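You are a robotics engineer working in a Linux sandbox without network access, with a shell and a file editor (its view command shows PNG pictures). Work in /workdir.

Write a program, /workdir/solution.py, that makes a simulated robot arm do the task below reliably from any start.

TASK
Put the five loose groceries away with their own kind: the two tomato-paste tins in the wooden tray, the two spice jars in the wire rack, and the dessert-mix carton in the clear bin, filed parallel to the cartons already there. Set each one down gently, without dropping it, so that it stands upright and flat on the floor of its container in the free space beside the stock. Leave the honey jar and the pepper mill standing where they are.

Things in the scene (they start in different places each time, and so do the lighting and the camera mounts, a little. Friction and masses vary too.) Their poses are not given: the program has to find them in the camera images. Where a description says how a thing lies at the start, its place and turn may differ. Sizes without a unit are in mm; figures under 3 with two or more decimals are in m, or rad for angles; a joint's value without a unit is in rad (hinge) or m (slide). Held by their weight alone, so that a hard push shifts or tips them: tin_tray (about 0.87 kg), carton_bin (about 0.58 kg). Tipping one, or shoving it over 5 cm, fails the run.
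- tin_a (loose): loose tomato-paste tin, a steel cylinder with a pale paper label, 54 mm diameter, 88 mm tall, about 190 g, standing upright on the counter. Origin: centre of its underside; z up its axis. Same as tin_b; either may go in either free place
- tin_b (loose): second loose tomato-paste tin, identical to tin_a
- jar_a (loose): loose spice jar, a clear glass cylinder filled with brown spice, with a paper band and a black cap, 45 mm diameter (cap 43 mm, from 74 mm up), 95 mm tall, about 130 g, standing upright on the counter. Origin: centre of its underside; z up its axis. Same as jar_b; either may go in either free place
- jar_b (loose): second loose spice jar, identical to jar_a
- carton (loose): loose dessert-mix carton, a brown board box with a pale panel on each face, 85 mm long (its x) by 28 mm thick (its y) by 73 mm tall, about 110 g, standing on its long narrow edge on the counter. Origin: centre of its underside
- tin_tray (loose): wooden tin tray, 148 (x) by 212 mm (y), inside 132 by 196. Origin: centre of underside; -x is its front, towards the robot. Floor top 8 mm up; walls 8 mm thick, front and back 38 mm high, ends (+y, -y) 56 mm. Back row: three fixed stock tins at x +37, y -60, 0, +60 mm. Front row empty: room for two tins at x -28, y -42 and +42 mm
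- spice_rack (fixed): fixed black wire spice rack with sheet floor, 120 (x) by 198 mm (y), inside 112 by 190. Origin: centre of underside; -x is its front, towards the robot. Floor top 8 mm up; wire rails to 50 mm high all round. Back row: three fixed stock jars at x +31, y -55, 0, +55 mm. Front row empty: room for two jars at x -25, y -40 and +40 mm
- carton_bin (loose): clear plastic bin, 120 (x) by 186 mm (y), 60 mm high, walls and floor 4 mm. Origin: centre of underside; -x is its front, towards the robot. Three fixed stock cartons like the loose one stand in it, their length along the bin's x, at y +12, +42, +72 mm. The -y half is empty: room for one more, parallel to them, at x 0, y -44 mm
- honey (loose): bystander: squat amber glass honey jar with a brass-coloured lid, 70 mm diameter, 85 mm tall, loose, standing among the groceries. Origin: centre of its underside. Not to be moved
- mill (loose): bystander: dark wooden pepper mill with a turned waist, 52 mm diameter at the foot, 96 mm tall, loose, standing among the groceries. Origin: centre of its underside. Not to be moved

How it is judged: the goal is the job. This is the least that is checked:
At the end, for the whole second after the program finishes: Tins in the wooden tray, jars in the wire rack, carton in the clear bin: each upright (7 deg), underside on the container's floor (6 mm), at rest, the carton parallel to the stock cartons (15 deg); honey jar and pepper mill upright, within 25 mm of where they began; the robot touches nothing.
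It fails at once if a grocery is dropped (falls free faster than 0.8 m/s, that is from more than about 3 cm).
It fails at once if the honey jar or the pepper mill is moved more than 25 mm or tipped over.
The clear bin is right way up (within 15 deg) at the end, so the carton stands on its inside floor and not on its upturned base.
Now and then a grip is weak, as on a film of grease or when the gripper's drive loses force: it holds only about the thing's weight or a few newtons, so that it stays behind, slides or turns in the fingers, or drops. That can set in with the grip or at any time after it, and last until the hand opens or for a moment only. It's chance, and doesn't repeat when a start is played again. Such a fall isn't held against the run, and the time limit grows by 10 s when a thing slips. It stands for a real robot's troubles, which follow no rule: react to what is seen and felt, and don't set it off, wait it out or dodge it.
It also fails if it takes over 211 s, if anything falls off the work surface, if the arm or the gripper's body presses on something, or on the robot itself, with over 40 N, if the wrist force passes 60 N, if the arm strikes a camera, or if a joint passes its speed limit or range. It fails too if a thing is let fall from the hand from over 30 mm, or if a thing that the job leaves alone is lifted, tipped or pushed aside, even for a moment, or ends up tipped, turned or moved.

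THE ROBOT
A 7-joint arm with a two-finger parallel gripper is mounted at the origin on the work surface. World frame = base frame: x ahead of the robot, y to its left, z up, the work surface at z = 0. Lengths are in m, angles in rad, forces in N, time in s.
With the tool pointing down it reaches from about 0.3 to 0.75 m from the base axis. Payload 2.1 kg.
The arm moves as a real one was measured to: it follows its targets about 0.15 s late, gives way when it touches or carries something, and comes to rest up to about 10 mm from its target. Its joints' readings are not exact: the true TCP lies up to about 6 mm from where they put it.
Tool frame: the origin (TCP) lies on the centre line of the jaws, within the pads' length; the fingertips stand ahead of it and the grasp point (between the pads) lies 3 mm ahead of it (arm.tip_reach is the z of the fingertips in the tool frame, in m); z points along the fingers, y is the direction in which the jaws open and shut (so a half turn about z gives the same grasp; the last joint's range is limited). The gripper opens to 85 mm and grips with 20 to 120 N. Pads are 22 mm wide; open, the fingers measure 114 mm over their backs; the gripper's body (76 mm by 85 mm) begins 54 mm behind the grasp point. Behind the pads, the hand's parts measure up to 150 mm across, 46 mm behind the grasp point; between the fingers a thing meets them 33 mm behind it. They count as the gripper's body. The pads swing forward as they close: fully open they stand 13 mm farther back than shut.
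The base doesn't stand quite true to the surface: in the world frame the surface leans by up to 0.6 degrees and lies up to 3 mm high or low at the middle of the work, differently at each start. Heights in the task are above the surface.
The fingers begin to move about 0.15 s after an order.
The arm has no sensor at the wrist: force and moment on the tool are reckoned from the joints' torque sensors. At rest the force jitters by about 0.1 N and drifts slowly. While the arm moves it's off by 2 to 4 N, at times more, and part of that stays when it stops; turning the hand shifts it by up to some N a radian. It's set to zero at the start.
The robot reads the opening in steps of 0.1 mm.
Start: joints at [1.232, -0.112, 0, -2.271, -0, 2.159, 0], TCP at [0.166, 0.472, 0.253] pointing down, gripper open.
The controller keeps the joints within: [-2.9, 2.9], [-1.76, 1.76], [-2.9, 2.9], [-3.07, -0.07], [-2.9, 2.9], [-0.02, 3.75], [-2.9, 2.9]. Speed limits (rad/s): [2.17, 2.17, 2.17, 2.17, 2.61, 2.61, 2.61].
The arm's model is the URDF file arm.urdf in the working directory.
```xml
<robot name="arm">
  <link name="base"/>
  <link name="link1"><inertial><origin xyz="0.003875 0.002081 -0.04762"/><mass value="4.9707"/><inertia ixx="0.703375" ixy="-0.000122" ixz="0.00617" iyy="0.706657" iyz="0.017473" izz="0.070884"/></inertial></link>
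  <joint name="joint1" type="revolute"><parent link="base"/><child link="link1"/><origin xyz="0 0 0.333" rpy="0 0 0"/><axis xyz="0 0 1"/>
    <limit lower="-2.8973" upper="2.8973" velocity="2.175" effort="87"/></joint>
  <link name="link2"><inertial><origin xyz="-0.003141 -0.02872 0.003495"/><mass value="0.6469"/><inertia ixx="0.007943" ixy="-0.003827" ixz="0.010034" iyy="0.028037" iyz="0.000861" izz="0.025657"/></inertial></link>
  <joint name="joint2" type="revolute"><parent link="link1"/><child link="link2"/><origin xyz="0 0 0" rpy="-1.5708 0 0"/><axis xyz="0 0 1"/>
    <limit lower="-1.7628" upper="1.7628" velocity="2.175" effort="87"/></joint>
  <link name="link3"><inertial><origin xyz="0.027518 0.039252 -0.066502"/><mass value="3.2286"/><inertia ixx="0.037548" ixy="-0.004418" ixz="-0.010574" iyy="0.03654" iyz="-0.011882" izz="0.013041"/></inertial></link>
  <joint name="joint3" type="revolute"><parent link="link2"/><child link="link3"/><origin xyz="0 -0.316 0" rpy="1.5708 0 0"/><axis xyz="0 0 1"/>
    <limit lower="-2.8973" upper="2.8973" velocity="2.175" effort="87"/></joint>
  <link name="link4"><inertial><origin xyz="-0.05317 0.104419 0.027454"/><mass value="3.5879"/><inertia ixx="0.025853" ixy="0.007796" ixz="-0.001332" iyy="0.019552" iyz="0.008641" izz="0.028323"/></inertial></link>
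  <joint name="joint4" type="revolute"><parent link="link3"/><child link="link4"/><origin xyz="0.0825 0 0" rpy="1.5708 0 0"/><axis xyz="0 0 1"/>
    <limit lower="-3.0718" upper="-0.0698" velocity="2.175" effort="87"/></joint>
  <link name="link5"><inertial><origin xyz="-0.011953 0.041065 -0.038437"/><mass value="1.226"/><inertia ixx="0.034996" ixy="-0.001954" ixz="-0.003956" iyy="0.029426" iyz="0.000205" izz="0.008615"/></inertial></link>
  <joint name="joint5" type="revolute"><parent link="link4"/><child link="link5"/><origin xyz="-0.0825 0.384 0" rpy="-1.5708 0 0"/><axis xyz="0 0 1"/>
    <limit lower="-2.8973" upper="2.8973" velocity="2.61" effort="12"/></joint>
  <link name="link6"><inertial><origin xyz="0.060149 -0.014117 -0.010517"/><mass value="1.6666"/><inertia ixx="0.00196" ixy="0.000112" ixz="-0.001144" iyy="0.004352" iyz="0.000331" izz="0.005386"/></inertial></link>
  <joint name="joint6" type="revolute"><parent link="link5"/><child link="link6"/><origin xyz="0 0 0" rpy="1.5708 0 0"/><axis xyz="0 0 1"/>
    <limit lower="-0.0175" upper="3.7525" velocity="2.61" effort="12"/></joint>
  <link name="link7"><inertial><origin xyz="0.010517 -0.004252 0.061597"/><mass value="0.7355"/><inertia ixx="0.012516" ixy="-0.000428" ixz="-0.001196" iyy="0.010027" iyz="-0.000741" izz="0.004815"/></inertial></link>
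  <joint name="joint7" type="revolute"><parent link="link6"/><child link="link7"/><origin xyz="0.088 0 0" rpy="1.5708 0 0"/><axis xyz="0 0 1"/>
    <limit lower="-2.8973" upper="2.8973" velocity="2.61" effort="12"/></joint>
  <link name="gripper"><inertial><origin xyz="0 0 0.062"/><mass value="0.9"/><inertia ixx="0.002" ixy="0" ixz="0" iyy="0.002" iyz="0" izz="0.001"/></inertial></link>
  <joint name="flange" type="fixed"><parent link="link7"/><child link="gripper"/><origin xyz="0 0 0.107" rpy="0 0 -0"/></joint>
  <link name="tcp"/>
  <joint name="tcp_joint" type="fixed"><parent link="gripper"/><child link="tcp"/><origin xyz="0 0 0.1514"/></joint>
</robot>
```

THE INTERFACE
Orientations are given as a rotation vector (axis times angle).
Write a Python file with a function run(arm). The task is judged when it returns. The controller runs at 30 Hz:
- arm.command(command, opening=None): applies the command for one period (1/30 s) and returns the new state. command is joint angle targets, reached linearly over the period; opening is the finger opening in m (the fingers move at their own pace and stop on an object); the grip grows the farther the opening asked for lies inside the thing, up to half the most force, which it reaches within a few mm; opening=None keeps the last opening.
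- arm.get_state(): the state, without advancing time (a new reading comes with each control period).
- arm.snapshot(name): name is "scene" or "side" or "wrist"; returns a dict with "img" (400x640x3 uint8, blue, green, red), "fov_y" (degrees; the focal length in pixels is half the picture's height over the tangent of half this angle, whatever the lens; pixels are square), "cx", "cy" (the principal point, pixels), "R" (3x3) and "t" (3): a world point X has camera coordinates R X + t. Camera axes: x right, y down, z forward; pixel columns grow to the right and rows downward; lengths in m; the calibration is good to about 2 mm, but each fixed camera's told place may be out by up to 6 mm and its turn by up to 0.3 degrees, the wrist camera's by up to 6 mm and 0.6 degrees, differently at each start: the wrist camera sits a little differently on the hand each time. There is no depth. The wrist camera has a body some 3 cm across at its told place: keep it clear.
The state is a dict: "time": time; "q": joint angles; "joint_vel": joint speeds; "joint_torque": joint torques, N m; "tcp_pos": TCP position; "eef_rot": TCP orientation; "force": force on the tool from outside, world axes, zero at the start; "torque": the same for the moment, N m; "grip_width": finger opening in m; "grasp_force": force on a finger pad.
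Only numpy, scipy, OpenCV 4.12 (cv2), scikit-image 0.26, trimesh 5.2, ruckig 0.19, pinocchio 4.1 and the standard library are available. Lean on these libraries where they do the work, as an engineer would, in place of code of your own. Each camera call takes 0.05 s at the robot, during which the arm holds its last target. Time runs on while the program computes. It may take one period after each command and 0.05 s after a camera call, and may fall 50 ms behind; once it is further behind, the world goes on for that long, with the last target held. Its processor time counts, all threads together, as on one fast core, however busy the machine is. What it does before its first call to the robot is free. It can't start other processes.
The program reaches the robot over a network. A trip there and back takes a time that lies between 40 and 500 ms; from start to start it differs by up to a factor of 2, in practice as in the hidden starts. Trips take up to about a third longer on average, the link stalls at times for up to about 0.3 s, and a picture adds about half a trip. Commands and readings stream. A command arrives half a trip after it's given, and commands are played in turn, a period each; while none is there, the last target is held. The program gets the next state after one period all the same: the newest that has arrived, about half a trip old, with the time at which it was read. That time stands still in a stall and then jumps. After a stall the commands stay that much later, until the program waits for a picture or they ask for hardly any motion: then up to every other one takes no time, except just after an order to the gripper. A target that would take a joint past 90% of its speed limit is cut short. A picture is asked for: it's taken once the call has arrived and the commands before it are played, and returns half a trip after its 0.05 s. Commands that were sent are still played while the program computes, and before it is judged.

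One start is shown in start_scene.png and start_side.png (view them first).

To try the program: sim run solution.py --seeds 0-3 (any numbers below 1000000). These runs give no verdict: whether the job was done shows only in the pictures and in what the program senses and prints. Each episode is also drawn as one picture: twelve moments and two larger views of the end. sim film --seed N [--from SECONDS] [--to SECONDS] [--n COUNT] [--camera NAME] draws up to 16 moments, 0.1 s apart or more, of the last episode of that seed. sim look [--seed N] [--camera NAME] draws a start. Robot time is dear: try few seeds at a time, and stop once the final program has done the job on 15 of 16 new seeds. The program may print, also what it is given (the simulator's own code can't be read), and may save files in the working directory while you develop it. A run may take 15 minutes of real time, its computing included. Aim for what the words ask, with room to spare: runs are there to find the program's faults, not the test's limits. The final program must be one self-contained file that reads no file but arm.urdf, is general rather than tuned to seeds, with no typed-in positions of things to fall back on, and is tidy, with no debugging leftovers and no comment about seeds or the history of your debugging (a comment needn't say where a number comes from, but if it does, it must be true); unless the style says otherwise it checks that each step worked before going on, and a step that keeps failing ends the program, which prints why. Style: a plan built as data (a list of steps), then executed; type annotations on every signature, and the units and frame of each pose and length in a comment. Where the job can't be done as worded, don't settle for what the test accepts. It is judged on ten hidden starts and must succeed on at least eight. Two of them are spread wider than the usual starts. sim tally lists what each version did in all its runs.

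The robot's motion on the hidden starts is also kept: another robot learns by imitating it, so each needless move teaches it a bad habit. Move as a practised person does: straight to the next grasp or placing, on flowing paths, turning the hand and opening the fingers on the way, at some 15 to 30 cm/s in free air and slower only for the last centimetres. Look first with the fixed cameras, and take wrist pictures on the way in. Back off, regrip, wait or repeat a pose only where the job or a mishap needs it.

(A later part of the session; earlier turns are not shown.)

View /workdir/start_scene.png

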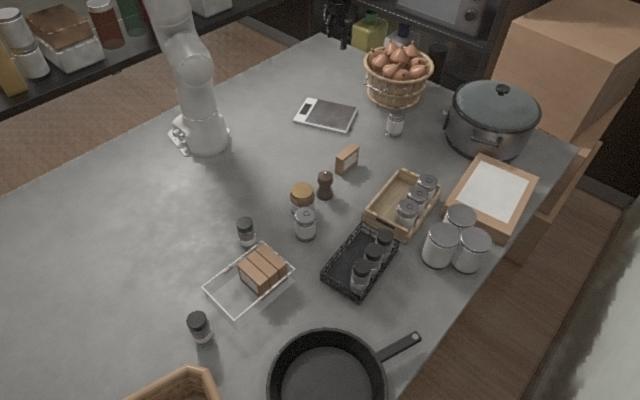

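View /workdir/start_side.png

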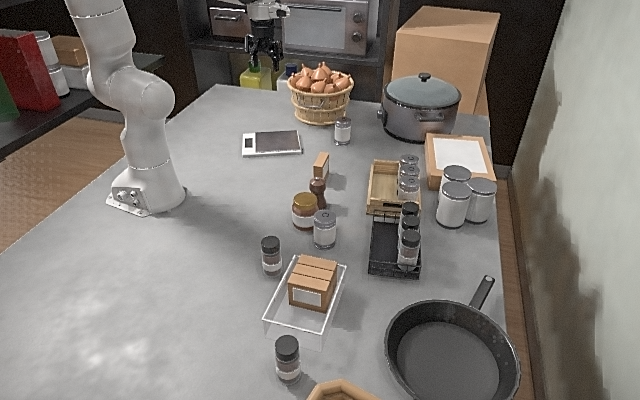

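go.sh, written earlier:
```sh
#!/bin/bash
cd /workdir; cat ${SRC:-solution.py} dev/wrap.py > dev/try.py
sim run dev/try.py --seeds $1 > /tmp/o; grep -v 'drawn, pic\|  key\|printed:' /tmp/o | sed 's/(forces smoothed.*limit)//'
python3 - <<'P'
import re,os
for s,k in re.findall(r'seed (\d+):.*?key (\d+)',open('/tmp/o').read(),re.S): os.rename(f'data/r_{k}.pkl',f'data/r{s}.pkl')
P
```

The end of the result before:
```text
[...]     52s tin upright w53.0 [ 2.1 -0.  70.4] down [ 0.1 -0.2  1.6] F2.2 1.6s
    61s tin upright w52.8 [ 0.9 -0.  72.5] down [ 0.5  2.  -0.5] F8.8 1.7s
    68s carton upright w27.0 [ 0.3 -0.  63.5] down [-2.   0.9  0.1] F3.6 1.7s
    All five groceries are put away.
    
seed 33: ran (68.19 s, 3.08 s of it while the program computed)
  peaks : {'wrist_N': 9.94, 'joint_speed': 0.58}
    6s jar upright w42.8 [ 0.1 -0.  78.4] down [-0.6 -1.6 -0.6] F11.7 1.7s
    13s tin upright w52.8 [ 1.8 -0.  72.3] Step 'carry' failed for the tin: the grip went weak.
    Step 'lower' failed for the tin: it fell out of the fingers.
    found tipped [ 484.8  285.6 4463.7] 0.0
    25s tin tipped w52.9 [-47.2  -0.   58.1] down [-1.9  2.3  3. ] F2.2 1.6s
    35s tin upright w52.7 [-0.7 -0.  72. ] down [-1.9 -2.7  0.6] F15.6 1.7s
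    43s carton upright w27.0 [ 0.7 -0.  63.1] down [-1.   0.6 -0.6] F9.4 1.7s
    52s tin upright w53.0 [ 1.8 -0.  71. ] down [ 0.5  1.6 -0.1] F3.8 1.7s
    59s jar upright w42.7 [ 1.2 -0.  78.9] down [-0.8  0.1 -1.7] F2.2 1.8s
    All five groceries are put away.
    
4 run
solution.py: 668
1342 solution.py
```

```bash
cd /workdir; cat > dev/ends.py <<'E'
import sys,glob,os,cv2,numpy as np
I=[]
for s in sys.argv[2:]:
    f=max(glob.glob(f'pics/film_*_{s}.png'),key=os.path.getmtime);im=cv2.imread(f)[675:].copy();cv2.putText(im,s,(5,50),0,1,(0,0,255),2);I.append(im)
I+=[I[0]*0]*(len(I)%2);cv2.imwrite(sys.argv[1],np.vstack([np.hstack(I[i:i+2]) for i in range(0,len(I),2)]))
E
python3 dev/ends.py pics/y.png 28 30 32 33; sed -n '/^# -* the plan and its steps/,$p' solution.py; sed -n 660,675p solution.py
```

View /workdir/pics/y.png

```text
# ---------------------------------------------------------------- the plan and its steps

class Grocery(NamedTuple):
    container: str
    slots: tuple[tuple[float, float], ...]  # x, y (m) of the free places, container frame
    weight: float                           # N
    depth: float                            # m of the grasp point below its top


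GROCERIES = {
    "tin": Grocery("tray", ((-0.028, -0.042), (-0.028, 0.042)), 1.9, 0.021),
    "jar": Grocery("rack", ((-0.024, -0.040), (-0.024, 0.040)), 1.3, 0.021),
    "carton": Grocery("bin", ((0.0, -0.045),), 1.1, 0.014),
}
KINDS = (*CONTAINERS, *BYSTANDERS, "carton", "jar", "jar", "tin", "tin")
GRASP_POINT = 0.003   # m ahead of the TCP, tool z
OVERHEAD = 0.125      # m, world z of a carried thing's underside: above all groceries and stock
HOVER = 0.16          # m, world z of the TCP at which the empty hand clears them too
LEEWAY = 0.014        # m by which the fingers open to let go
FIRM = 20.0           # N on a pad in a sound grip
BUMP = 14.0           # N of change in the wrist force that means a collision
TRIES = 5             # mishaps with one grocery after which the program ends


class Step(NamedTuple):
    action: str              # name of a method of Job
    thing: Thing
    slot: int | None = None  # the free place it is bound for; None to stand it on the counter


class Spot(NamedTuple):
    """How a thing is to be set down on the counter."""
    place: Array  # x, y (m) and yaw (rad), world
    posture: str = "upright"


class Grasp(NamedTuple):
    stance: Array      # in the level frame under the thing's centre
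    opening: float     # m
    clearance: float   # m between the hand and other things


class Job:
    """Plans the steps from what the cameras see, and carries them out."""

    def __init__(self, arm: Any) -> None:
        self.arm, self.kinematics = arm, Kinematics()
        self.scene = Scene(self.kinematics, [Thing(kind) for kind in KINDS])
        self.groceries = [thing for thing in self.scene.things if thing.kind in GROCERIES]
        self.driver = Driver(arm, self.kinematics)
        self.lookout = self.driver.stance  # out of the fixed cameras' way
        self.held: Thing | None = None
        self.grip = np.eye(4)              # pose of the held thing, tool frame
        self.spot = Spot(np.zeros(3))      # its destination when that is the counter
        self.landing = False               # it must be set down there and gripped anew
        self.shaken = False                # it may have moved in the fingers
        shot = arm.snapshot("wrist")
        self.mount = np.linalg.inv(camera_pose(shot)) @ self.kinematics.pose(self.driver.q)  # TCP, camera frame
        self.scene.measure_pads(View("wrist", shot, self.driver.q))
        self.first_views = self.fixed_views()

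    # ---- seeing and feeling

    def fixed_views(self) -> list[View]:
        return [View(name, self.arm.snapshot(name), self.driver.q) for name in ("scene", "side")]

    def hand_in(self, view: View, fingers_only: bool = False) -> Body:
        """The hand as it appears in a wrist view."""
        shape = hand_shape(round(self.driver.state["grip_width"], 3), fingers_only)
        return self.scene.apparent(view, shape, self.scene.hand(view.q))

    def look(self) -> View:
        """Take a wrist picture and learn from everything in it."""
        shot = self.arm.snapshot("wrist")
        self.driver.state = self.arm.get_state()
        view = View("wrist", shot, self.kinematics.solve(camera_pose(shot) @ self.mount, self.driver.q))
        screens = [self.hand_in(view)]
        if self.held:
            screens.append(self.scene.apparent(view, self.held.shape, self.scene.hand(view.q) @ self.grip))
        for thing in self.scene.observe(view, screens):
            thing.sighted = True
        return view

    def sits_straight(self, view: View) -> bool:
        """Whether a wrist view shows the held thing as it was gripped; sliding down a little does no harm."""
        fingers = self.hand_in(view, fingers_only=True)
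        slides = np.arange(0, 0.02, 0.005) if self.shaken else [0.0]  # m, tool z
        shifts = np.vstack([lattice(0.003, 0.001, np.eye(3)) + UP * z for z in slides]) @ fingers[1][:3, :3].T
        fit = fit_outline(view, self.held.shape, fingers[1] @ self.grip, [fingers], shifts, np.repeat([0.002, 0.01], 3))
        return fit is None or fit.support > (0.6 if self.shaken else 0.45)

    def weak(self) -> bool:
        return self.driver.state["grasp_force"] < FIRM

    def emptied(self) -> bool:
        """Whether the fingers have closed past the thing that they held."""
        return self.held is not None and self.driver.state["grip_width"] < self.held.width - 0.007

    def check_held(self) -> None:
        """Raise a mishap if the held thing is gone."""
        if self.emptied():
            thing, self.held, self.driver.load = self.held, None, 0.0
            place = self.scene.place(thing)
            if np.linalg.norm(self.true_hand()[:2, 3] - place[:2]) > 0.04:
                raise Lost("it fell out of the fingers")
            self.scene.put(thing, place, 0.007)
            raise Mishap("it slipped out and stayed behind")

    def true_hand(self) -> Array:
        """World pose of the TCP at the latest readings."""
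        return self.scene.hand(np.array(self.driver.state["q"]))

    # ---- where to go

    def stance_for(self, pose: Array) -> Array:
        """The stance to command so that the TCP truly comes to a world pose."""
        q = self.kinematics.solve(pose, self.kinematics.guess(pose))
        return pose_stance(self.kinematics.pose(q - self.scene.mean[Scene.JOINTS]))

    def slot_place(self, kind: str, slot: int) -> Array:
        """x, y (m) and yaw (rad), world, of a free place for a kind of grocery."""
        container = next(thing for thing in self.scene.things if thing.kind == GROCERIES[kind].container)
        point = apply(self.scene.pose(container), np.r_[GROCERIES[kind].slots[slot], 0])
        return np.r_[point[:2], self.scene.place(container)[2]]

    def goal(self, step: Step) -> Array:
        """The stance in which the held thing just stands at its destination."""
        kind = step.thing.kind
        if step.slot is None:
            pose = self.scene.ground(self.spot.place) @ resting(kind, self.spot.posture)
        else:
            pose = self.scene.ground(self.slot_place(kind, step.slot), CONTAINERS[GROCERIES[kind].container])
        return self.stance_for(pose @ np.linalg.inv(self.grip))

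    def overhead(self, stance: Array) -> Array:
        """The stance raised until the held thing clears everything."""
        lowest = apply(stance_pose(stance) @ self.grip, self.held.shape.corners)[:, 2].min()  # m, world z
        return raised(stance, max(OVERHEAD - lowest, 0))

    def under(self, thing: Thing) -> Array:
        """World pose of the level frame under a thing's centre."""
        return self.scene.ground(self.scene.place(thing), thing.floor)

    def room(self, thing: Thing, pose: Array, opening: float) -> float:
        """Clearance (m) from all but one thing as the hand, at an opening in m, comes down to a world pose."""
        points = apply(pose, np.vstack([hand_shape(round(opening, 3)).points[::2], WRIST.points[::3]]))
        return self.scene.clearance(np.vstack([points, points + 0.025 * UP]), thing)

    def choose_grasp(self, thing: Thing) -> Grasp:
        """A reachable grasp that keeps clear of the neighbours and needs little turning of the hand."""
        length, width, height = extent(thing.kind, thing.posture)
        yaw, wanted = self.scene.place(thing)[2], self.slot_place(thing.kind, 0)[2]
        if thing.posture == "upright":
            z = height - GROCERIES[thing.kind].depth  # m, level frame
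            turns = wanted - yaw + np.radians(range(-90, 91, 15)) if thing.shape.round.all() else (0, np.pi)
            angles = [(turn, 0.0) for turn in turns]
        else:  # leaning over the end that is to come up, or failing that from above, to shift it first
            z = max(height - 0.021, 0.022)
            angles = [(turn, np.radians(lean) * np.cos(turn)) for turn in (0, np.pi) for lean in (45, 35, 55, 0)]
        options = []
        for (turn, pitch), spare in itertools.product(angles, (0.026, 0.016)):  # spare: m of opening
            effort = np.arccos(np.cos(yaw + turn - wanted)) + 4 * abs(abs(pitch) - np.pi / 4) + 100 * (0.026 - spare)
            options.append((effort, turn, pitch, min(width + spare, FULLY_OPEN)))
        best, least = None, np.inf
        for effort, turn, pitch, opening in sorted(options):
            if effort >= least:
                break
            local = stance_pose([length / 2 - 0.018 if pitch else 0, 0, z, turn, pitch]) @ planar(z=-GRASP_POINT)
            pose = self.under(thing) @ local
            clearance = self.room(thing, pose, opening)
            cost = effort + 300 * max(0.012 - clearance, 0)
            if cost < least and self.driver.can_reach([pose_stance(pose)]):
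                best, least = Grasp(pose_stance(local), opening, clearance), cost
        if best is None:
            raise GiveUp(f"the {thing.kind} is out of reach")
        return best

    def open_spots(self, thing: Thing) -> Array:
        """x, y (m, world) of open counter in front of the containers, nearest to the hand first."""
        row = np.array([self.scene.place(other) for other in self.scene.things if other.kind in CONTAINERS])
        x, y = np.mgrid[0.36:row[:, 0].mean():0.03, row[:, 1].min():row[:, 1].max():0.03].reshape(2, -1)
        spots = np.c_[x, y, 0 * x]
        for other in self.scene.others(thing):
            beyond = np.abs(unapply(self.under(other), spots)) - extent(other.kind, other.posture) / 2
            spots = spots[beyond[:, :2].max(1) > 0.065]
        return spots[np.argsort(np.linalg.norm(spots[:, :2] - self.driver.stance[:2], axis=1)), :2]

    def righting_spot(self, thing: Thing) -> Spot:
        """Where a leaning hand can turn the fallen thing up, or an unleaning one lay it ready for that."""
        leaning = abs(self.driver.stance[4]) > 0.3
        posture, extra_yaw = RIGHTED[thing.posture] if leaning else (thing.posture, 0.0)
        local = resting(thing.kind, posture) @ np.linalg.inv(self.grip)
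        for x, y in self.open_spots(thing)[:40:2]:
            if posture == "upright":
                yaws = self.scene.place(thing)[2] + extra_yaw + np.radians(sorted(range(-180, 180, 30), key=abs))
            else:  # across the arm's line or pointing away, for the next grasp
                yaws = np.arctan2(y, x) + np.radians([-70, 70, 0])
                yaws = sorted(yaws, key=lambda yaw: -np.cos(yaw - self.scene.place(thing)[2] - extra_yaw))
            for yaw in yaws:
                pose = self.scene.ground(np.array([x, y, yaw])) @ local
                way = [raised(self.driver.stance, OVERHEAD), raised(pose_stance(pose), OVERHEAD), pose_stance(pose)]
                if self.room(thing, pose, thing.width + LEEWAY) > 0.01 and self.driver.can_reach(way):
                    return Spot(np.array([x, y, yaw]), posture)
        raise GiveUp(f"there is no room to stand the {thing.kind} up")

    def refuge(self, thing: Thing) -> Spot:
        """The nearest spot to set the held thing down: where it came from, or on open counter."""
        here = self.driver.stance
        places = [self.scene.place(thing), *(np.r_[spot, here[3]] for spot in self.open_spots(thing)[:1])]
        return Spot(min(places, key=self.distance_to))

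    def distance_to(self, place: Array) -> float:
        """Level distance (m) from the hand to a place's world x, y (m)."""
        return float(np.linalg.norm(place[:2] - self.driver.stance[:2]))

    def plan(self) -> list[Step]:
        """The remaining steps, in the order that makes the way shortest."""
        fetch, deliver = ("inspect", "grasp"), ("carry", "lower", "release")
        todo = [thing for thing in self.groceries if thing.slot is None]
        if self.held and self.landing:
            return [Step(action, self.held, None) for action in ("lower", "release")]
        for thing in todo:
            if thing.posture != "upright" and self.held in (None, thing):
                return [Step(action, thing, None) for action in (deliver if self.held else fetch + deliver)]
        taken = [(thing.kind, thing.slot) for thing in self.groceries]
        free = {(kind, slot): self.slot_place(kind, slot)[:2] for kind, grocery in GROCERIES.items()
                for slot in range(len(grocery.slots)) if (kind, slot) not in taken}
        hemmed_in = [t for t in todo if t is not self.held and self.choose_grasp(t).clearance < 0.008]

        def cost(errands: list[tuple[Thing, int]]) -> float:
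            """Length (m) of a route, with a penalty for taking hemmed-in things before their neighbours."""
            stops = [stop for t, slot in errands for stop in (self.scene.place(t)[:2], free[t.kind, slot])]
            early = sum(errands[i][0] in hemmed_in and np.linalg.norm(stops[2 * i] - stops[2 * j]) < 0.13
                        for i, j in itertools.combinations(range(len(errands)), 2))
            return early + np.linalg.norm(np.diff([self.driver.stance[:2], *stops], axis=0), axis=1).sum()

        routes = [[(thing, slot) for thing, (_, slot) in zip(order, places)]
                  for order in itertools.permutations(todo) if not self.held or order[0] is self.held
                  for places in itertools.permutations(free)
                  if all(thing.kind == kind for thing, (kind, _) in zip(order, places))]
        route = min(routes, key=cost)
        steps = [Step(action, thing, slot) for thing, slot in route
                 for action in (deliver if thing is self.held else fetch + deliver)]
        return [*steps, Step("withdraw", *route[-1]), *(Step("confirm", thing) for thing in self.groceries)]

    # ---- the steps

    def travel(self, corners: Iterable[Array], arrival: float = 0.12, opening: float | None = None,
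               alarm: Callable[[], bool] = lambda: False) -> bool:
        """Move through stances to arrive at a speed in m/s, setting the opening (m) once clear of things.

        Returns False if alarm() stopped the move.
        """
        driver = self.driver
        forces: deque[Array] = deque([np.zeros(3)] * 7, maxlen=7)  # N, world axes

        def bumped() -> bool:
            return bool(np.linalg.norm(np.median(forces, axis=0)) > BUMP)

        def trouble() -> bool:
            if opening is not None and driver.stance[2] > HOVER - 0.01:
                driver.opening = opening
            forces.append(driver.state["force"])
            return self.emptied() or alarm() or (bumped() and driver.state["time"] > started + ECHO / 2)

        started = driver.state["time"]
        arrived = driver.follow(flowing([driver.stance, *corners], arrival), trouble)
        self.check_held()
        if bumped():
            self.give_way()
            self.scene.unsettle()
            raise Mishap("the hand bumped into something")
        return arrived

    def give_way(self) -> None:
        """Stop pressing: take the target back to where the hand is."""
        here = pose_stance(self.kinematics.pose(np.array(self.driver.state["q"])))
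        self.driver.follow(flowing([self.driver.stance, here], CRUISE), lambda: False)

    def inspect(self, step: Step) -> None:
        """Look at the thing from above on the way in, unless an earlier wrist picture has shown it."""
        thing = step.thing
        if thing.sighted and thing.posture == "upright":
            return
        grasp = self.choose_grasp(thing)
        hover = above(self.stance_for(self.under(thing) @ stance_pose(grasp.stance * [0, 0, 1, 1, 0])), HOVER)
        self.travel(arch(above(self.driver.stance, HOVER), hover), opening=grasp.opening)
        thing.sighted = False
        view = self.look()
        if thing.posture != "upright":
            self.scene.tell_ends(view, thing, [self.hand_in(view)])
        if not thing.sighted:
            raise Lost("the wrist camera does not see it")

    def grasp(self, step: Step) -> None:
        """Go down round the thing, close, and check the grip's width and force."""
        thing, driver = step.thing, self.driver
        grasp = self.choose_grasp(thing)
        if grasp.clearance < 0.001:
            raise GiveUp(f"there is no room for the fingers round the {thing.kind}")
        target = self.stance_for(self.under(thing) @ stance_pose(grasp.stance))
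        if np.abs(target - driver.stance)[[0, 1, 3, 4]] @ [1, 1, 0.1, 0.1] < 0.025 and driver.opening == grasp.opening:
            way = [above(target, HOVER - 0.02)]
        else:
            way = arch(above(driver.stance, HOVER), above(target, HOVER))
        self.travel([*way, target], 0.05, grasp.opening)
        driver.opening = thing.width - 0.014
        firm = driver.wait(lambda: not self.weak(), ECHO + 0.6)
        if not firm or abs(driver.state["grip_width"] - thing.width) > 0.005:
            driver.opening = grasp.opening
            driver.wait(lambda: driver.state["grip_width"] > grasp.opening - 0.004, ECHO + 0.6)
            self.scene.put(thing, self.scene.place(thing), 0.005)
            raise Mishap("the grip is not sound")
        # The pads have centred and squared the thing; how it sits along them is as measured.
        turn = grasp.stance[3]
        x, _, z, _, pitch = pose_stance(np.linalg.inv(self.under(thing) @ planar(yaw=turn)) @ self.true_hand())
        if thing.posture == "upright":  # by its symmetry it may as well face the way the hand does
            self.scene.put(thing, self.scene.place(thing) + UP * turn, 0.003)
            turn = 0.0
        hand = planar(yaw=turn) @ stance_pose([x, 0, z, 0, pitch])  # level frame under the thing
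        self.grip = np.linalg.inv(hand) @ resting(thing.kind, thing.posture)
        self.held, driver.load = thing, GROCERIES[thing.kind].weight
        self.landing = self.shaken = False
        self.scene.located.remove(thing)

    def carry(self, step: Step) -> None:
        """Take the thing to above its destination and look at both; break off if the grip goes weak."""
        driver, thing = self.driver, step.thing

        def must_land() -> bool:
            if not self.weak() or step.slot is None:
                return False
            self.shaken = True
            ahead = self.distance_to(self.slot_place(thing.kind, step.slot))
            return ahead > self.distance_to(self.refuge(thing).place) + 0.08

        if step.slot is None:
            self.spot = self.righting_spot(thing)
        if not self.travel(arch(self.overhead(driver.stance), self.overhead(self.goal(step))), alarm=must_land):
            self.spot, self.landing = self.refuge(thing), self.weak()
            raise Mishap("the grip went weak")
        view = self.look()
        self.check_held()
        if step.slot is not None and not self.weak() and not self.sits_straight(view):
            self.spot, self.landing = self.refuge(thing), True
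            raise Mishap("it sits crooked in the fingers")

    def lower(self, step: Step) -> None:
        """Go down until the floor is felt, and check that it is at the floor's height."""
        driver, goal = self.driver, self.goal(step)
        forces, heights = [], {}  # N upwards; m, world z of the TCP by the time of the reading

        def landed() -> bool:
            force, z = driver.state["force"][2], driver.state["tcp_pos"][2]
            forces.append(force)
            heights[driver.state["time"]] = z
            if self.emptied():
                return True
            if len(forces) * PERIOD < ECHO:  # the readings may still belong to the move before
                return min(forces[-4:]) > BUMP
            if self.weak() and max(z, driver.stance[2]) < goal[2] + 0.002:  # it cannot pass on the floor's push
                return True
            stalled = z < goal[2] + 0.04 and np.ptp(list(heights.values())[-3:]) < 0.0005
            return force - np.median(forces[:35]) > (3.0 if stalled else 9.0)

        press = 0.004 if self.weak() else 0.012  # m by which the target may sink below the goal
        speed, creep = (0.045, press + 0.02) if self.shaken else (0.022, press)  # m/s, m: it may hang lower
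        path = flowing([driver.stance, above(goal, driver.stance[2] - 0.01), raised(goal, -press)], speed, creep)
        felt = not driver.follow(path, landed) or driver.wait(landed, ECHO)
        self.check_held()
        if driver.state["tcp_pos"][2] > goal[2] + 0.022:
            self.give_way()
            if step.slot is not None:
                self.travel([self.overhead(driver.stance)])
                self.scene.unsettle()
                self.spot, self.landing, self.shaken = self.refuge(step.thing), True, True
                raise Mishap("it met something above the floor")
        elif not felt and not self.weak():
            deeper = flowing([driver.stance, raised(driver.stance, -0.01)], 0.02, 0.01)
            if driver.follow(deeper, landed) and not driver.wait(landed, ECHO):
                raise Mishap("the floor was not felt")

    def release(self, step: Step) -> None:
        """Ease off the floor while opening the fingers just enough to leave."""
        thing, driver = step.thing, self.driver
        centre = apply(self.true_hand() @ self.grip, thing.shape.centre)
        driver.opening, driver.load = min(thing.width + LEEWAY, FULLY_OPEN), 0.0

        def opened() -> bool:
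            return driver.state["grip_width"] > thing.width + 0.003

        eased = above(driver.stance, driver.state["tcp_pos"][2] - 0.002)
        for stance in np.linspace(driver.stance, eased, 10):
            driver.step(stance)
        if not driver.wait(opened, 2 * ECHO):
            raise GiveUp("the fingers do not open")
        if step.slot is None:
            thing.posture, yaw = self.spot.posture, self.spot.place[2]
        else:
            thing.slot, yaw = step.slot, self.slot_place(thing.kind, step.slot)[2]
        self.held = None
        self.scene.put(thing, np.r_[centre[:2], yaw], 0.003)

    def withdraw(self, step: Step) -> None:
        """Lift the hand clear of the last thing, and look back at it."""
        self.travel([above(self.driver.stance, HOVER + 0.02)])
        self.look()

    def confirm(self, step: Step) -> None:
        """See that a thing put away has stayed standing: from afar if possible, else from above."""
        scene, thing = self.scene, step.thing
        if thing.sighted:
            return
        if max(scene.measure(v, thing, scene.bodies(v, scene.others(thing))) for v in self.fixed_views()) < 0.65:
            self.inspect(step)

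    # ---- running the plan

    def find_again(self, thing: Thing) -> None:
        """Move out of the fixed cameras' way and search for a grocery."""
        self.travel(arch(above(self.driver.stance, self.lookout[2]), self.lookout), opening=FULLY_OPEN)
        thing.slot = None
        self.scene.locate_again(self.fixed_views(), self.first_views, thing)

    def note_if_stowed(self, thing: Thing) -> None:
        """Count a grocery as put away if it stands in a free place of its container."""
        if thing.posture != "upright" or not thing.floor:
            return
        taken = [other.slot for other in self.groceries if other.kind == thing.kind]
        for slot in set(range(len(GROCERIES[thing.kind].slots))).difference(taken):
            x, y, yaw = self.scene.place(thing) - self.slot_place(thing.kind, slot)
            if np.hypot(x, y) < 0.03 and (thing.shape.round.all() or abs(np.sin(yaw)) < 0.15):
                thing.slot = slot

    def execute(self) -> None:
        """Find everything, then work through the plan, planning anew after a mishap."""
        self.scene.locate_all(self.first_views)
        mishaps: Counter[Thing] = Counter()
        while any(thing.slot is None for thing in self.groceries):
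            for step in self.plan():
                try:
                    getattr(self, step.action)(step)
                except Mishap as mishap:
                    print(f"Step '{step.action}' failed for the {step.thing.kind}: {mishap}.")
                    mishaps[step.thing] += 1
                    if mishaps[step.thing] > TRIES:
                        raise GiveUp(f"'{step.action}' keeps failing for the {step.thing.kind}: {mishap}") from mishap
                    if isinstance(mishap, Lost):
                        self.find_again(step.thing)
                        self.note_if_stowed(step.thing)
                    break


def run(arm: Any) -> None:
    try:
        Job(arm).execute()
        print("All five groceries are put away.")
    except (GiveUp, Mishap) as reason:
        print(f"Stopping: {reason}.")
        shape, pose = self.apparent(view, OPEN_PADS, self.hand(view.q))
        pivot = apply(pose, shape.centre)
        matrix = self._distortion(view, pivot)
        matrix[:, self.JOINTS] = 0
        fit = fit_outline(view, shape, pose, [], lattice(0.008, 0.001, view.axes.T), np.repeat([0.005, 0.01], 3))
        if fit:
            self._update(view, pivot, matrix, fit, 1.7)

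    def search(self, views: Sequence[View], kind: str, posture: str = "upright", inside: bool = False) -> list[Sighting]:
        """The few places within reach, also inside containers if asked, that look most like a kind of thing."""
        shape = SHAPES[kind]
        if kind in CONTAINERS:
            step, yaws = 0.008, np.linspace(-0.72, 0.72, 13)  # m, rad: fronts are towards the robot
        elif posture == "upright":
            step, yaws = 0.005, np.radians([0] if shape.round.all() else range(0, 180, 15))
        else:
```

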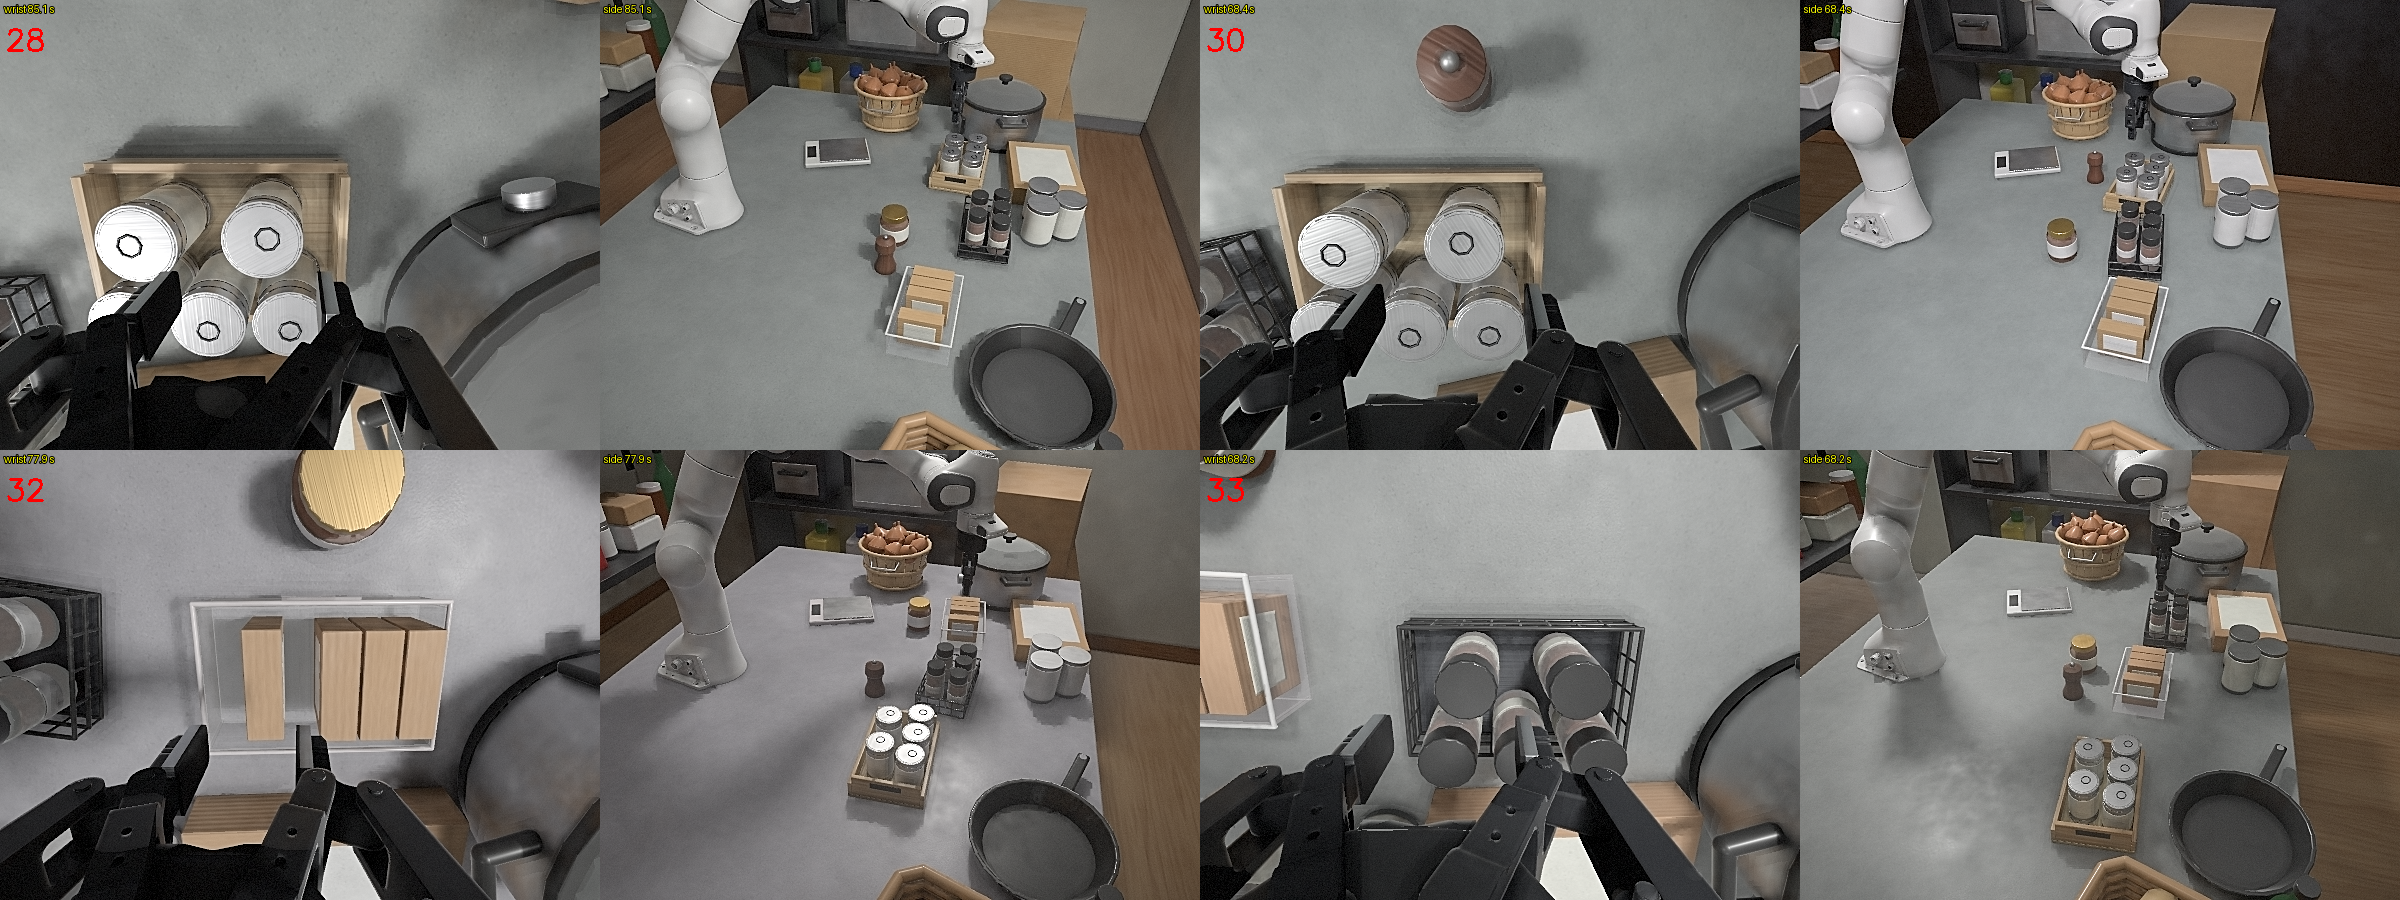

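```bash
cd /workdir; python3 - <<'E'
import sys;sys.path.insert(0,'dev');from ed import edit
s=open('solution.py').read()
def between(a,b): i=s.index(a);return s[i:s.index(b,i)]
edit(
('''kind: str, posture: str = "upright", inside''','''kind: str, posture: str = "upright",
               inside'''),
(between('    def locate_again','# ------'),'''    def locate_again(self, views: Sequence[View], earlier: Sequence[View], thing: Thing) -> None:
        """Find a grocery that has gone astray, however it lies; if it was moved, by what differs from earlier views."""
        self.located = self.others(thing)
        self.unsettle()
        self.misses.append(self.place(thing))
        pool = [self.review(views, Sighting(0.0, thing.kind, thing.posture, self.place(thing)))]
        for view, before in zip(views, earlier):
            self.observe(view)
            if thing.disturbed:
                view.keep_changes(before)
            for body in self.bodies(view, self.located):
                view.explain(*body)
        for posture in POSTURES if thing.disturbed else ["upright"]:
            if posture != "flat" or not thing.shape.round.all():
                pool += [self.review(views, s) for s in self.search(views, thing.kind, posture, thing.disturbed)]

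        def merit(sighting: Sighting) -> float:
            return sighting.score * 0.7 ** sum(np.linalg.norm((sighting.place - m)[:2]) < 0.01 for m in self.misses)

        self.accept(views, thing, max(pool, key=merit))


'''),
('''at a known place
''','''at a known place
        self.misses: list[Array] = []   # x, y (m) and yaw (rad), world, at which a thing was not found
'''),
('''where it now is
''','''where it now is
    disturbed: bool = False   # it may have moved since the start
'''),
('''        driver.opening = thing.width - 0.014
''','''        driver.opening, thing.disturbed = thing.width - SQUEEZE, True
'''),
('self.held.width - 0.007','self.held.width - SQUEEZE / 2'),
('LEEWAY = 0.014 ','SQUEEZE = 0.014       # m by which the opening ordered lies inside a gripped thing\nLEEWAY = 0.014 '),
('N of change in the wrist force that means','N of wrist force that means'),
(between('    def check_held','    def true_hand'),'''    def check_held(self) -> None:
        """Raise a mishap if the held thing is gone; it is looked for under the hand if it can have stayed standing."""
        if not self.emptied():
            return
        thing, self.held, self.driver.load = self.held, None, 0.0
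        slots = [self.slot_place(thing.kind, slot) for slot in self.free_slots(thing.kind)]
        for place in (self.scene.place(thing), *slots):
            if np.linalg.norm(self.true_hand()[:2, 3] - place[:2]) < 0.02:
                self.scene.unsettle()
                self.scene.put(thing, place, 0.007)
                raise Mishap("it slipped out of the fingers")
        for grocery in self.groceries:
            grocery.disturbed = True
        raise Lost("it fell on the way")

'''),
('''    def slot_place(''','''    def free_slots(self, kind: str) -> list[int]:
        taken = [thing.slot for thing in self.groceries if thing.kind == kind]
        return [slot for slot in range(len(GROCERIES[kind].slots)) if slot not in taken]

    def slot_place('''),
(between('        taken = [(thing.kind, thing.slot)','        hemmed_in'),'''        free = {(kind, slot): self.slot_place(kind, slot)[:2] for kind in GROCERIES for slot in self.free_slots(kind)}
'''),
('''        for thing in todo:
            if thing.posture''','''        for thing in todo:
            if thing.floor and not thing.sighted and not self.held:
                return [Step("inspect", thing), Step("adopt", thing)]
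            if thing.posture'''),
('Step(action, self.held, None)','Step(action, self.held)'),('Step(action, thing, None)','Step(action, thing)'),
(between('    def note_if_stowed','    def execute'),''),
('''                        self.note_if_stowed(step.thing)
''',''),
('''    def withdraw(''','''    def adopt(self, step: Step) -> None:
        """Count a grocery that slipped into its container as put away, if it stands well in a free place."""
        thing = step.thing
        for slot in self.free_slots(thing.kind):
            x, y, yaw = self.scene.place(thing) - self.slot_place(thing.kind, slot)  # m and rad, world axes
            parallel = thing.shape.round.all() or abs(np.sin(yaw)) < 0.15
            if thing.posture == "upright" and np.hypot(x, y) < 0.02 and parallel:
                thing.slot = slot

    def withdraw('''),
(between('        if driver.state["tcp_pos"][2] > goal[2] + 0.022:','            deeper ='),'''        if driver.state["tcp_pos"][2] > goal[2] + (0.045 if step.slot is None else 0.024):  # m it may have slid
            self.give_way()
            self.travel([self.overhead(driver.stance)])
            self.scene.unsettle()
            if step.slot is not None:
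                self.spot, self.landing, self.shaken = self.refuge(step.thing), True, True
            raise Mishap("it met something above the floor")
        if not felt and not self.weak():
'''),
('''def run(arm: Any) -> None:
''','''def run(arm: Any) -> None:
    """Do the job, or print why it cannot be finished."""
'''),
)
E
cat > dev/off.py <<'E'
import sys;sys.path.insert(0,'dev')
from ov import *
out=[]
for s in range(60):
    d=pickle.load(open(f'data/s{s}.pkl','rb'))
    class A:
        get_state=lambda s:d['state']
        snapshot=lambda s,n:d[n]
    J=Job(A());J.scene.locate_all(J.first_views);c=[]
    for st in J.plan():
        if st.action=='grasp':
            g=J.choose_grasp(st.thing);c.append((round(g.clearance*1e3),st.thing.kind));p=J.slot_place(st.thing.kind,st.slot);J.scene.put(st.thing,p,.003)
            assert J.driver.can_reach([np.r_[p[:2],.22,p[2],0]])
    out.append((*min(c),s))
print(sorted(out)[:12])
sup=[]
for s in list(range(8,22))+[24,28,29,30,32,33]:
    for img,v,S,m,m2,st in frames(s):
        if m[0]=='inspect':
            for k,p,me in m2[5]:
                if me:
                    f=fit_outline(v,*S.apparent(v,SHAPES[k],p),[S.apparent(v,hand_shape(round(st['grip_width'],3)),S.hand(v.q))],lattice(.004,.001),np.array([.01]*5+[.1]));sup.append((round(f.support,2),k,s))
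print(len(sup),sorted(sup)[:8])
E
OMP_NUM_THREADS=1 python3 dev/off.py; OMP_NUM_THREADS=1 python3 dev/cl.py 30
echo "lambda job,ph,i,n,o: .075 if ph=='lower' and n==1 and 17<i<23 else o" > dev/fault; dev/go.sh 34-35; rm dev/fault
```

```text
[(2, 'carton', 46), (8, 'carton', 28), (10, 'carton', 18), (10, 'carton', 29), (11, 'carton', 49), (11, 'carton', 52), (11, 'jar', 21), (11, 'tin', 44), (12, 'jar', 10), (12, 'jar', 32), (12, 'jar', 48), (12, 'jar', 51)]
55 [(0.7, 'jar', 11), (0.72, 'tin', 32), (0.74, 'jar', 19), (0.74, 'jar', 29), (0.75, 'jar', 13), (0.77, 'jar', 33), (0.77, 'tin', 24), (0.78, 'jar', 15)]
30 hand-by 32(honey 35.2) hand-cont 5(bin 41.2) hand-groc -1(tin 24.3) held-by 16(mill 18.7) held-cont 8(tray 64.6) held-groc 31(tin 65.0) ['1.14s z204', '3.85s z121']
seed 34: ran (45.0 s, 1.99 s of it while the program computed)
  peaks : {'wrist_N': 13.55, 'joint_speed': 0.44}
    6s jar upright w42.8 [-0.4 -0.  79.5] down [ 0.2 -1.5 14.1] F15.7 1.3s
    13s jar upright w42.8 [ 0.  -0.  78.7] down [-1.2  0.5  6.3] F12.1 1.8s
    21s tin upright w52.8 [ 1.2 -0.  71.4] down [-0.6 -1.5 -0.1] F0.7 1.7s
    29s tin upright w52.8 [ 0.8 -0.  71.6] down [-0.6  0.7  0.3] F7.1 1.7s
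    37s carton upright w27.1 [ 3.  -0.  62.6] Step 'carry' failed for the carton: the grip went weak.
    down [-2.2 -0.4  6.2] F8.2 1.6s
    All five groceries are put away.
    
seed 35: stopped at 231.01 s: out of time (231.01 s, 2.99 s of it while the program computed)
  peaks : {'wrist_N': 23.95, 'joint_speed': 0.47}
    7s tin upright w52.9 [ 1.1 -0.  71.8] Step 'lower' failed for the tin: it met something above the floor.
    Step 'lower' failed for the tin: it fell on the way.
    found tipped [ 330.1 -241.  5914.7] 0.0
    27s tin tipped w51.6 [37.5 -0.  18.8] down [-0.6 -1.1 -0.1] F14.7 1.8s
    35s tin tipped w52.3 [43.  -0.  10.4] down [ 0.8 -0.4  0.1] F7.1 1.8s
    42s tin tipped w52.3 [42.7 -0.  10.5] down [ 0.8 -0.4  0.3] F6.4 1.8s
    49s tin tipped w52.3 [42.7 -0.  10.4] down [-0.2  0.   0.3] F21.0 1.8s
    56s tin tipped w52.3 [42.7 -0.  10.3] down [ 1.1 -0.3  0.3] F4.3 1.9s
    63s tin tipped w52.1 [43.1 -0.  11. ] down [ 0.8 -0.  -0.3] F4.1 1.9s
    70s tin tipped w52.1 [43.1 -0.  11. ] down [ 0.1  0.1 -0.5] F11.2 1.8s
    77s tin tipped w52.9 [42.7 -0.  10.2] down [0.  0.4 0.5] F16.9 1.7s
    84s tin tipped w52.3 [42.7 -0.  10.4] down [ 1.3 -0.1  0.2] F5.6 1.9s
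    91s tin tipped w52.9 [42.7 -0.  10.2] down [0.  0.4 0.4] F24.8 1.8s
    98s tin tipped w52.3 [42.7 -0.  10.4] down [-0.   0.3  0.3] F20.8 1.7s
    105s tin tipped w52.9 [42.7 -0.  10.2] down [1.  0.  0.4] F8.9 1.8s
    112s tin tipped w52.1 [43.  -0.  10.9] down [ 1.  -0.3 -0.2] F1.7 1.9s
    119s tin tipped w52.9 [42.8 -0.  10.2] down [0.1 0.5 0.4] F16.7 1.7s
    126s tin tipped w52.1 [43. -0. 11.] down [ 1.  -0.2 -0.4] F1.5 1.9s
    133s tin tipped w52.1 [43.1 -0.  10.9] down [ 0.1  0.3 -0.3] F22.0 1.8s
    139s tin tipped w52.1 [43.  -0.  10.7] down [ 0.   0.3 -0.2] F22.7 1.9s
    147s tin tipped w52.9 [42.9 -0.  10.2] down [0.1 0.5 0.4] F22.3 1.7s
    154s tin tipped w52.1 [43.1 -0.  11.1] down [ 0.1  0.4 -0.5] F22.3 1.9s
    161s tin tipped w52.1 [43.3 -0.  11.4] down [ 0.4  0.2 -0.6] F7.6 2.0s
    169s tin tipped w52.9 [42.9 -0.  10.1] down [0.1 0.5 0.4] F21.5 1.8s
    175s tin tipped w52.9 [42.8 -0.  10.2] down [ 0.9 -0.2  0.4] F4.4 1.8s
    183s tin tipped w52.1 [43.3 -0.  11.1] down [ 1.  -0.2 -0.5] F3.9 1.9s
    189s tin tipped w52.9 [43.  -0.  10.2] down [ 1.1 -0.1  0.5] F4.9 1.8s
    197s tin tipped w52.1 [43.1 -0.  10.7] down [ 0.1  0.3 -0.2] F16.3 1.8s
    203s tin tipped w52.3 [42.9 -0.  10.4] down [ 1.  -0.   0.3] F10.5 1.8s
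    210s tin tipped w52.3 [43.  -0.  10.4] down [ 1.  -0.1  0.3] F8.5 1.8s
    217s tin tipped w52.9 [42.9 -0.  10.1] down [0.2 0.3 0.4] F19.8 1.8s
    224s tin tipped w52.3 [42.9 -0.  10.3] down [0.2 0.4 0.2] F15.4 2.0s
    
2 run
```

```bash
cd /workdir; ls dev/fault 2>&1; python3 - <<'E'
import sys;sys.path.insert(0,'dev');from ed import edit
s=open('solution.py').read()
def between(a,b): i=s.index(a);return s[i:s.index(b,i)]
edit(
(between('    def choose_grasp','    def open_spots'),'''    def choose_grasp(self, thing: Thing) -> Grasp:
        """A reachable grasp that keeps clear of the neighbours and needs little turning of the hand."""
        wanted = self.slot_place(thing.kind, 0)[2] - self.scene.place(thing)[2]  # rad, level frame
        if thing.posture != "upright":  # leaning over its top, or failing that from above, to shift it first
            holds = [(4 * abs(np.radians(lean - 45)), grasp_pose(thing.kind, thing.posture, turn, np.radians(lean)))
                     for turn in (0, np.pi) for lean in (45, 35, 55, 0)]
        elif thing.shape.round.all():
            holds = [(0.0, grasp_pose(thing.kind, "upright", wanted + turn)) for turn in np.radians(range(-90, 91, 15))]
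        else:
            holds = [(60 * abs(x), planar(x) @ grasp_pose(thing.kind, "upright", turn))
                     for turn in (0, np.pi) for x in (0, -0.01, 0.01, -0.018, 0.018)]  # x: m along the carton
        options = [(effort + np.arccos(np.cos(pose_stance(local)[3] - wanted)) + 100 * (0.026 - spare), local, spare)
                   for effort, local in holds for spare in (0.026, 0.016)]  # spare: m of opening
        best, least = None, np.inf
        for effort, local, spare in sorted(options, key=lambda option: option[0]):
            if effort >= least:
                break
            pose, opening = self.under(thing) @ local, min(thing.width + spare, FULLY_OPEN)
            clearance = self.room(thing, pose, opening)
            cost = effort + 300 * max(0.012 - clearance, 0)
            if cost < least and self.driver.can_reach([pose_stance(pose)]):
                best, least = Grasp(pose_stance(local), opening, clearance), cost
        if best is None:
            raise GiveUp(f"the {thing.kind} is out of reach")
        return best

'''),
('''class Job:''','''def grasp_pose(kind: str, posture: str, turn: float, lean: float = 0.0) -> Array:
    """TCP pose in the level frame under a thing, with the hand turned and leaning towards that frame's +x (rad)."""
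    length, _, height = extent(kind, posture)
    z = height - GROCERIES[kind].depth if posture == "upright" else max(height - 0.021, 0.022)
    return stance_pose([length / 2 - 0.018 if lean else 0, 0, z, turn, lean * np.cos(turn)]) @ planar(z=-GRASP_POINT)


class Job:'''),
(between('        for x, y in self.open_spots(thing)[:40:2]:','        raise GiveUp(f"there is no room to stand'),'''        next_grasps = [grasp_pose(thing.kind, posture, turn, np.pi / 4) for turn in (0, np.pi)]

        def possible(pose: Array, spare: float) -> bool:
            """Whether the hand can come down to a world pose, opened spare m wider than the thing."""
            way = [raised(self.driver.stance, OVERHEAD), raised(pose_stance(pose), OVERHEAD), pose_stance(pose)]
            return self.room(thing, pose, thing.width + spare) > 0.014 and self.driver.can_reach(way)

        for spot, turn in itertools.product(self.open_spots(thing)[::2], sorted(range(-180, 180, 30), key=abs)):
            place = np.r_[spot, self.scene.place(thing)[2] + extra_yaw + np.radians(turn)]
            ground = self.scene.ground(place)
            if possible(ground @ local, LEEWAY) and (
                    posture == "upright" or any(possible(ground @ pose, 0.026) for pose in next_grasps)):
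                return Spot(place, posture)
'''),
('self.travel([self.overhead(driver.stance)])','self.travel([raised(self.overhead(driver.stance), 0.03)])'),
('# mishaps with one grocery after which the program ends','# mishaps with one grocery, or set-downs on the counter, after which the program ends'),
('''        while any(thing.slot is None for thing in self.groceries):
            for step in self.plan():
''','''        detours: Counter[Thing] = Counter()
        while any(thing.slot is None for thing in self.groceries):
            for step in self.plan():
                detours[step.thing] += step.action == "release" and step.slot is None
                if step.action == "grasp" and detours[step.thing] > TRIES:
                    raise GiveUp(f"the {step.thing.kind} keeps having to be set down again")
'''),
)
E
sed -i '/^sup=/,$d' dev/off.py; OMP_NUM_THREADS=1 python3 dev/off.py; awk 'length>120{print FNR}' solution.py
sed "s/KIND/'tin'/;s/>.03)/>.004)/" dev/fault.t > dev/fault; dev/go.sh 32; echo "lambda job,ph,i,n,o: .075 if ph=='lower' and n==1 and 10<i<16 else o" > dev/fault; dev/go.sh 35; rm dev/fault; dev/go.sh 46;OMP_NUM_THREADS=1 python3 dev/cl.py 46
```

```text
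ls: cannot access 'dev/fault': No such file or directory
[(2, 'carton', 46), (8, 'carton', 28), (10, 'carton', 18), (10, 'carton', 29), (11, 'carton', 44), (11, 'carton', 49), (11, 'carton', 52), (11, 'jar', 21), (12, 'jar', 10), (12, 'jar', 32), (12, 'jar', 48), (12, 'jar', 51)]
seed 32: ran (77.63 s, 3.29 s of it while the program computed)
  peaks : {'wrist_N': 15.75, 'joint_speed': 0.49}
    6s jar upright w43.3 [ 0.7 -0.  77.9] down [-0.  -2.3  1.2] F2.3 1.6s
    13s jar upright w42.8 [-0.1 -0.  78.3] Step 'carry' failed for the jar: the grip went weak.
    down [ 4.  -1.7 14.8] F12.2 1.0s
    18s jar upright w43.3 [ 0.5 -0.  77.8] down [-0.6  0.7 -0.1] F1.9 1.9s
    25s tin upright w52.8 [ 0.7 -0.  71.3] Step 'carry' failed for the tin: the grip went weak.
    Step 'lower' failed for the tin: it fell on the way.
    found tipped [ 311.3  139.4 3038.5] 0.0
    35s tin tipped w52.0 [43.1 -0.  10. ] down [-0.  -0.7  0. ] F16.4 1.7s
    43s tin tipped w52.3 [45.4 -0.  57.7] down [ 0.8 -4.6  0.9] F8.8 1.6s
    52s tin upright w53.0 [ 1.7 -0.  70.4] down [-0.3  0.2  0.5] F17.6 1.6s
    61s tin upright w52.7 [ 1.  -0.  72.4] down [ 0.8  1.6 -0.1] F2.2 1.7s
    68s carton upright w27.0 [ 0.9 -0.  63.4] down [-2.6  1.8 -0.4] F4.8 1.7s
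    All five groceries are put away.
    
1 run
seed 35: ran (46.1 s, 5.29 s of it while the program computed)
  peaks : {'wrist_N': 15.22, 'joint_speed': 0.35}
    7s tin upright w52.9 [ 0.7 -0.  72.3] Step 'lower' failed for the tin: it slipped out of the fingers.
    Step 'inspect' failed for the tin: the hand bumped into something.
    Step 'inspect' failed for the tin: the wrist camera does not see it.
    found tipped [ 573.7 -282.3 3163. ] 0.008
    Step 'inspect' failed for the tin: the wrist camera does not see it.
    found tipped [ 573.1 -283.3 3182.1] 0.008
    Step 'inspect' failed for the tin: the wrist camera does not see it.
    found tipped [ 572.2 -284.  3209.7] 0.008
    Step 'inspect' failed for the tin: the wrist camera does not see it.
    Stopping: 'inspect' keeps failing for the tin: the wrist camera does not see it.
    
1 run
seed 46: ran (45.81 s, 1.76 s of it while the program computed)
  peaks : {'wrist_N': 11.96, 'joint_speed': 0.58}
    6s tin upright w52.8 [ 0.  -0.  71.3] down [-1.4 -1.5  3. ] F3.1 1.5s
    15s jar upright w42.9 [ 1.2 -0.  78.2] down [-0.4  1.7 -1.3] F4.5 1.8s
    22s jar upright w43.3 [ 1.  -0.  77.6] down [-0.3  1.4 -0.1] F3.3 1.7s
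    30s carton upright w27.1 [-1.1 -0.  63.1] down [-2.7  1.2  1.5] F9.0 1.6s
    37s tin upright w52.8 [ 1.9 -0.  71.2] down [-0.7 -1.3  0.7] F3.1 1.7s
    All five groceries are put away.
    
1 run
46 hand-by 16(honey 36.5) hand-cont 2(bin 34.8) hand-groc 2(jar 29.7) held-by 37(honey 37.5) held-cont 6(rack 18.4) held-groc 30(tin 41.4) []
```

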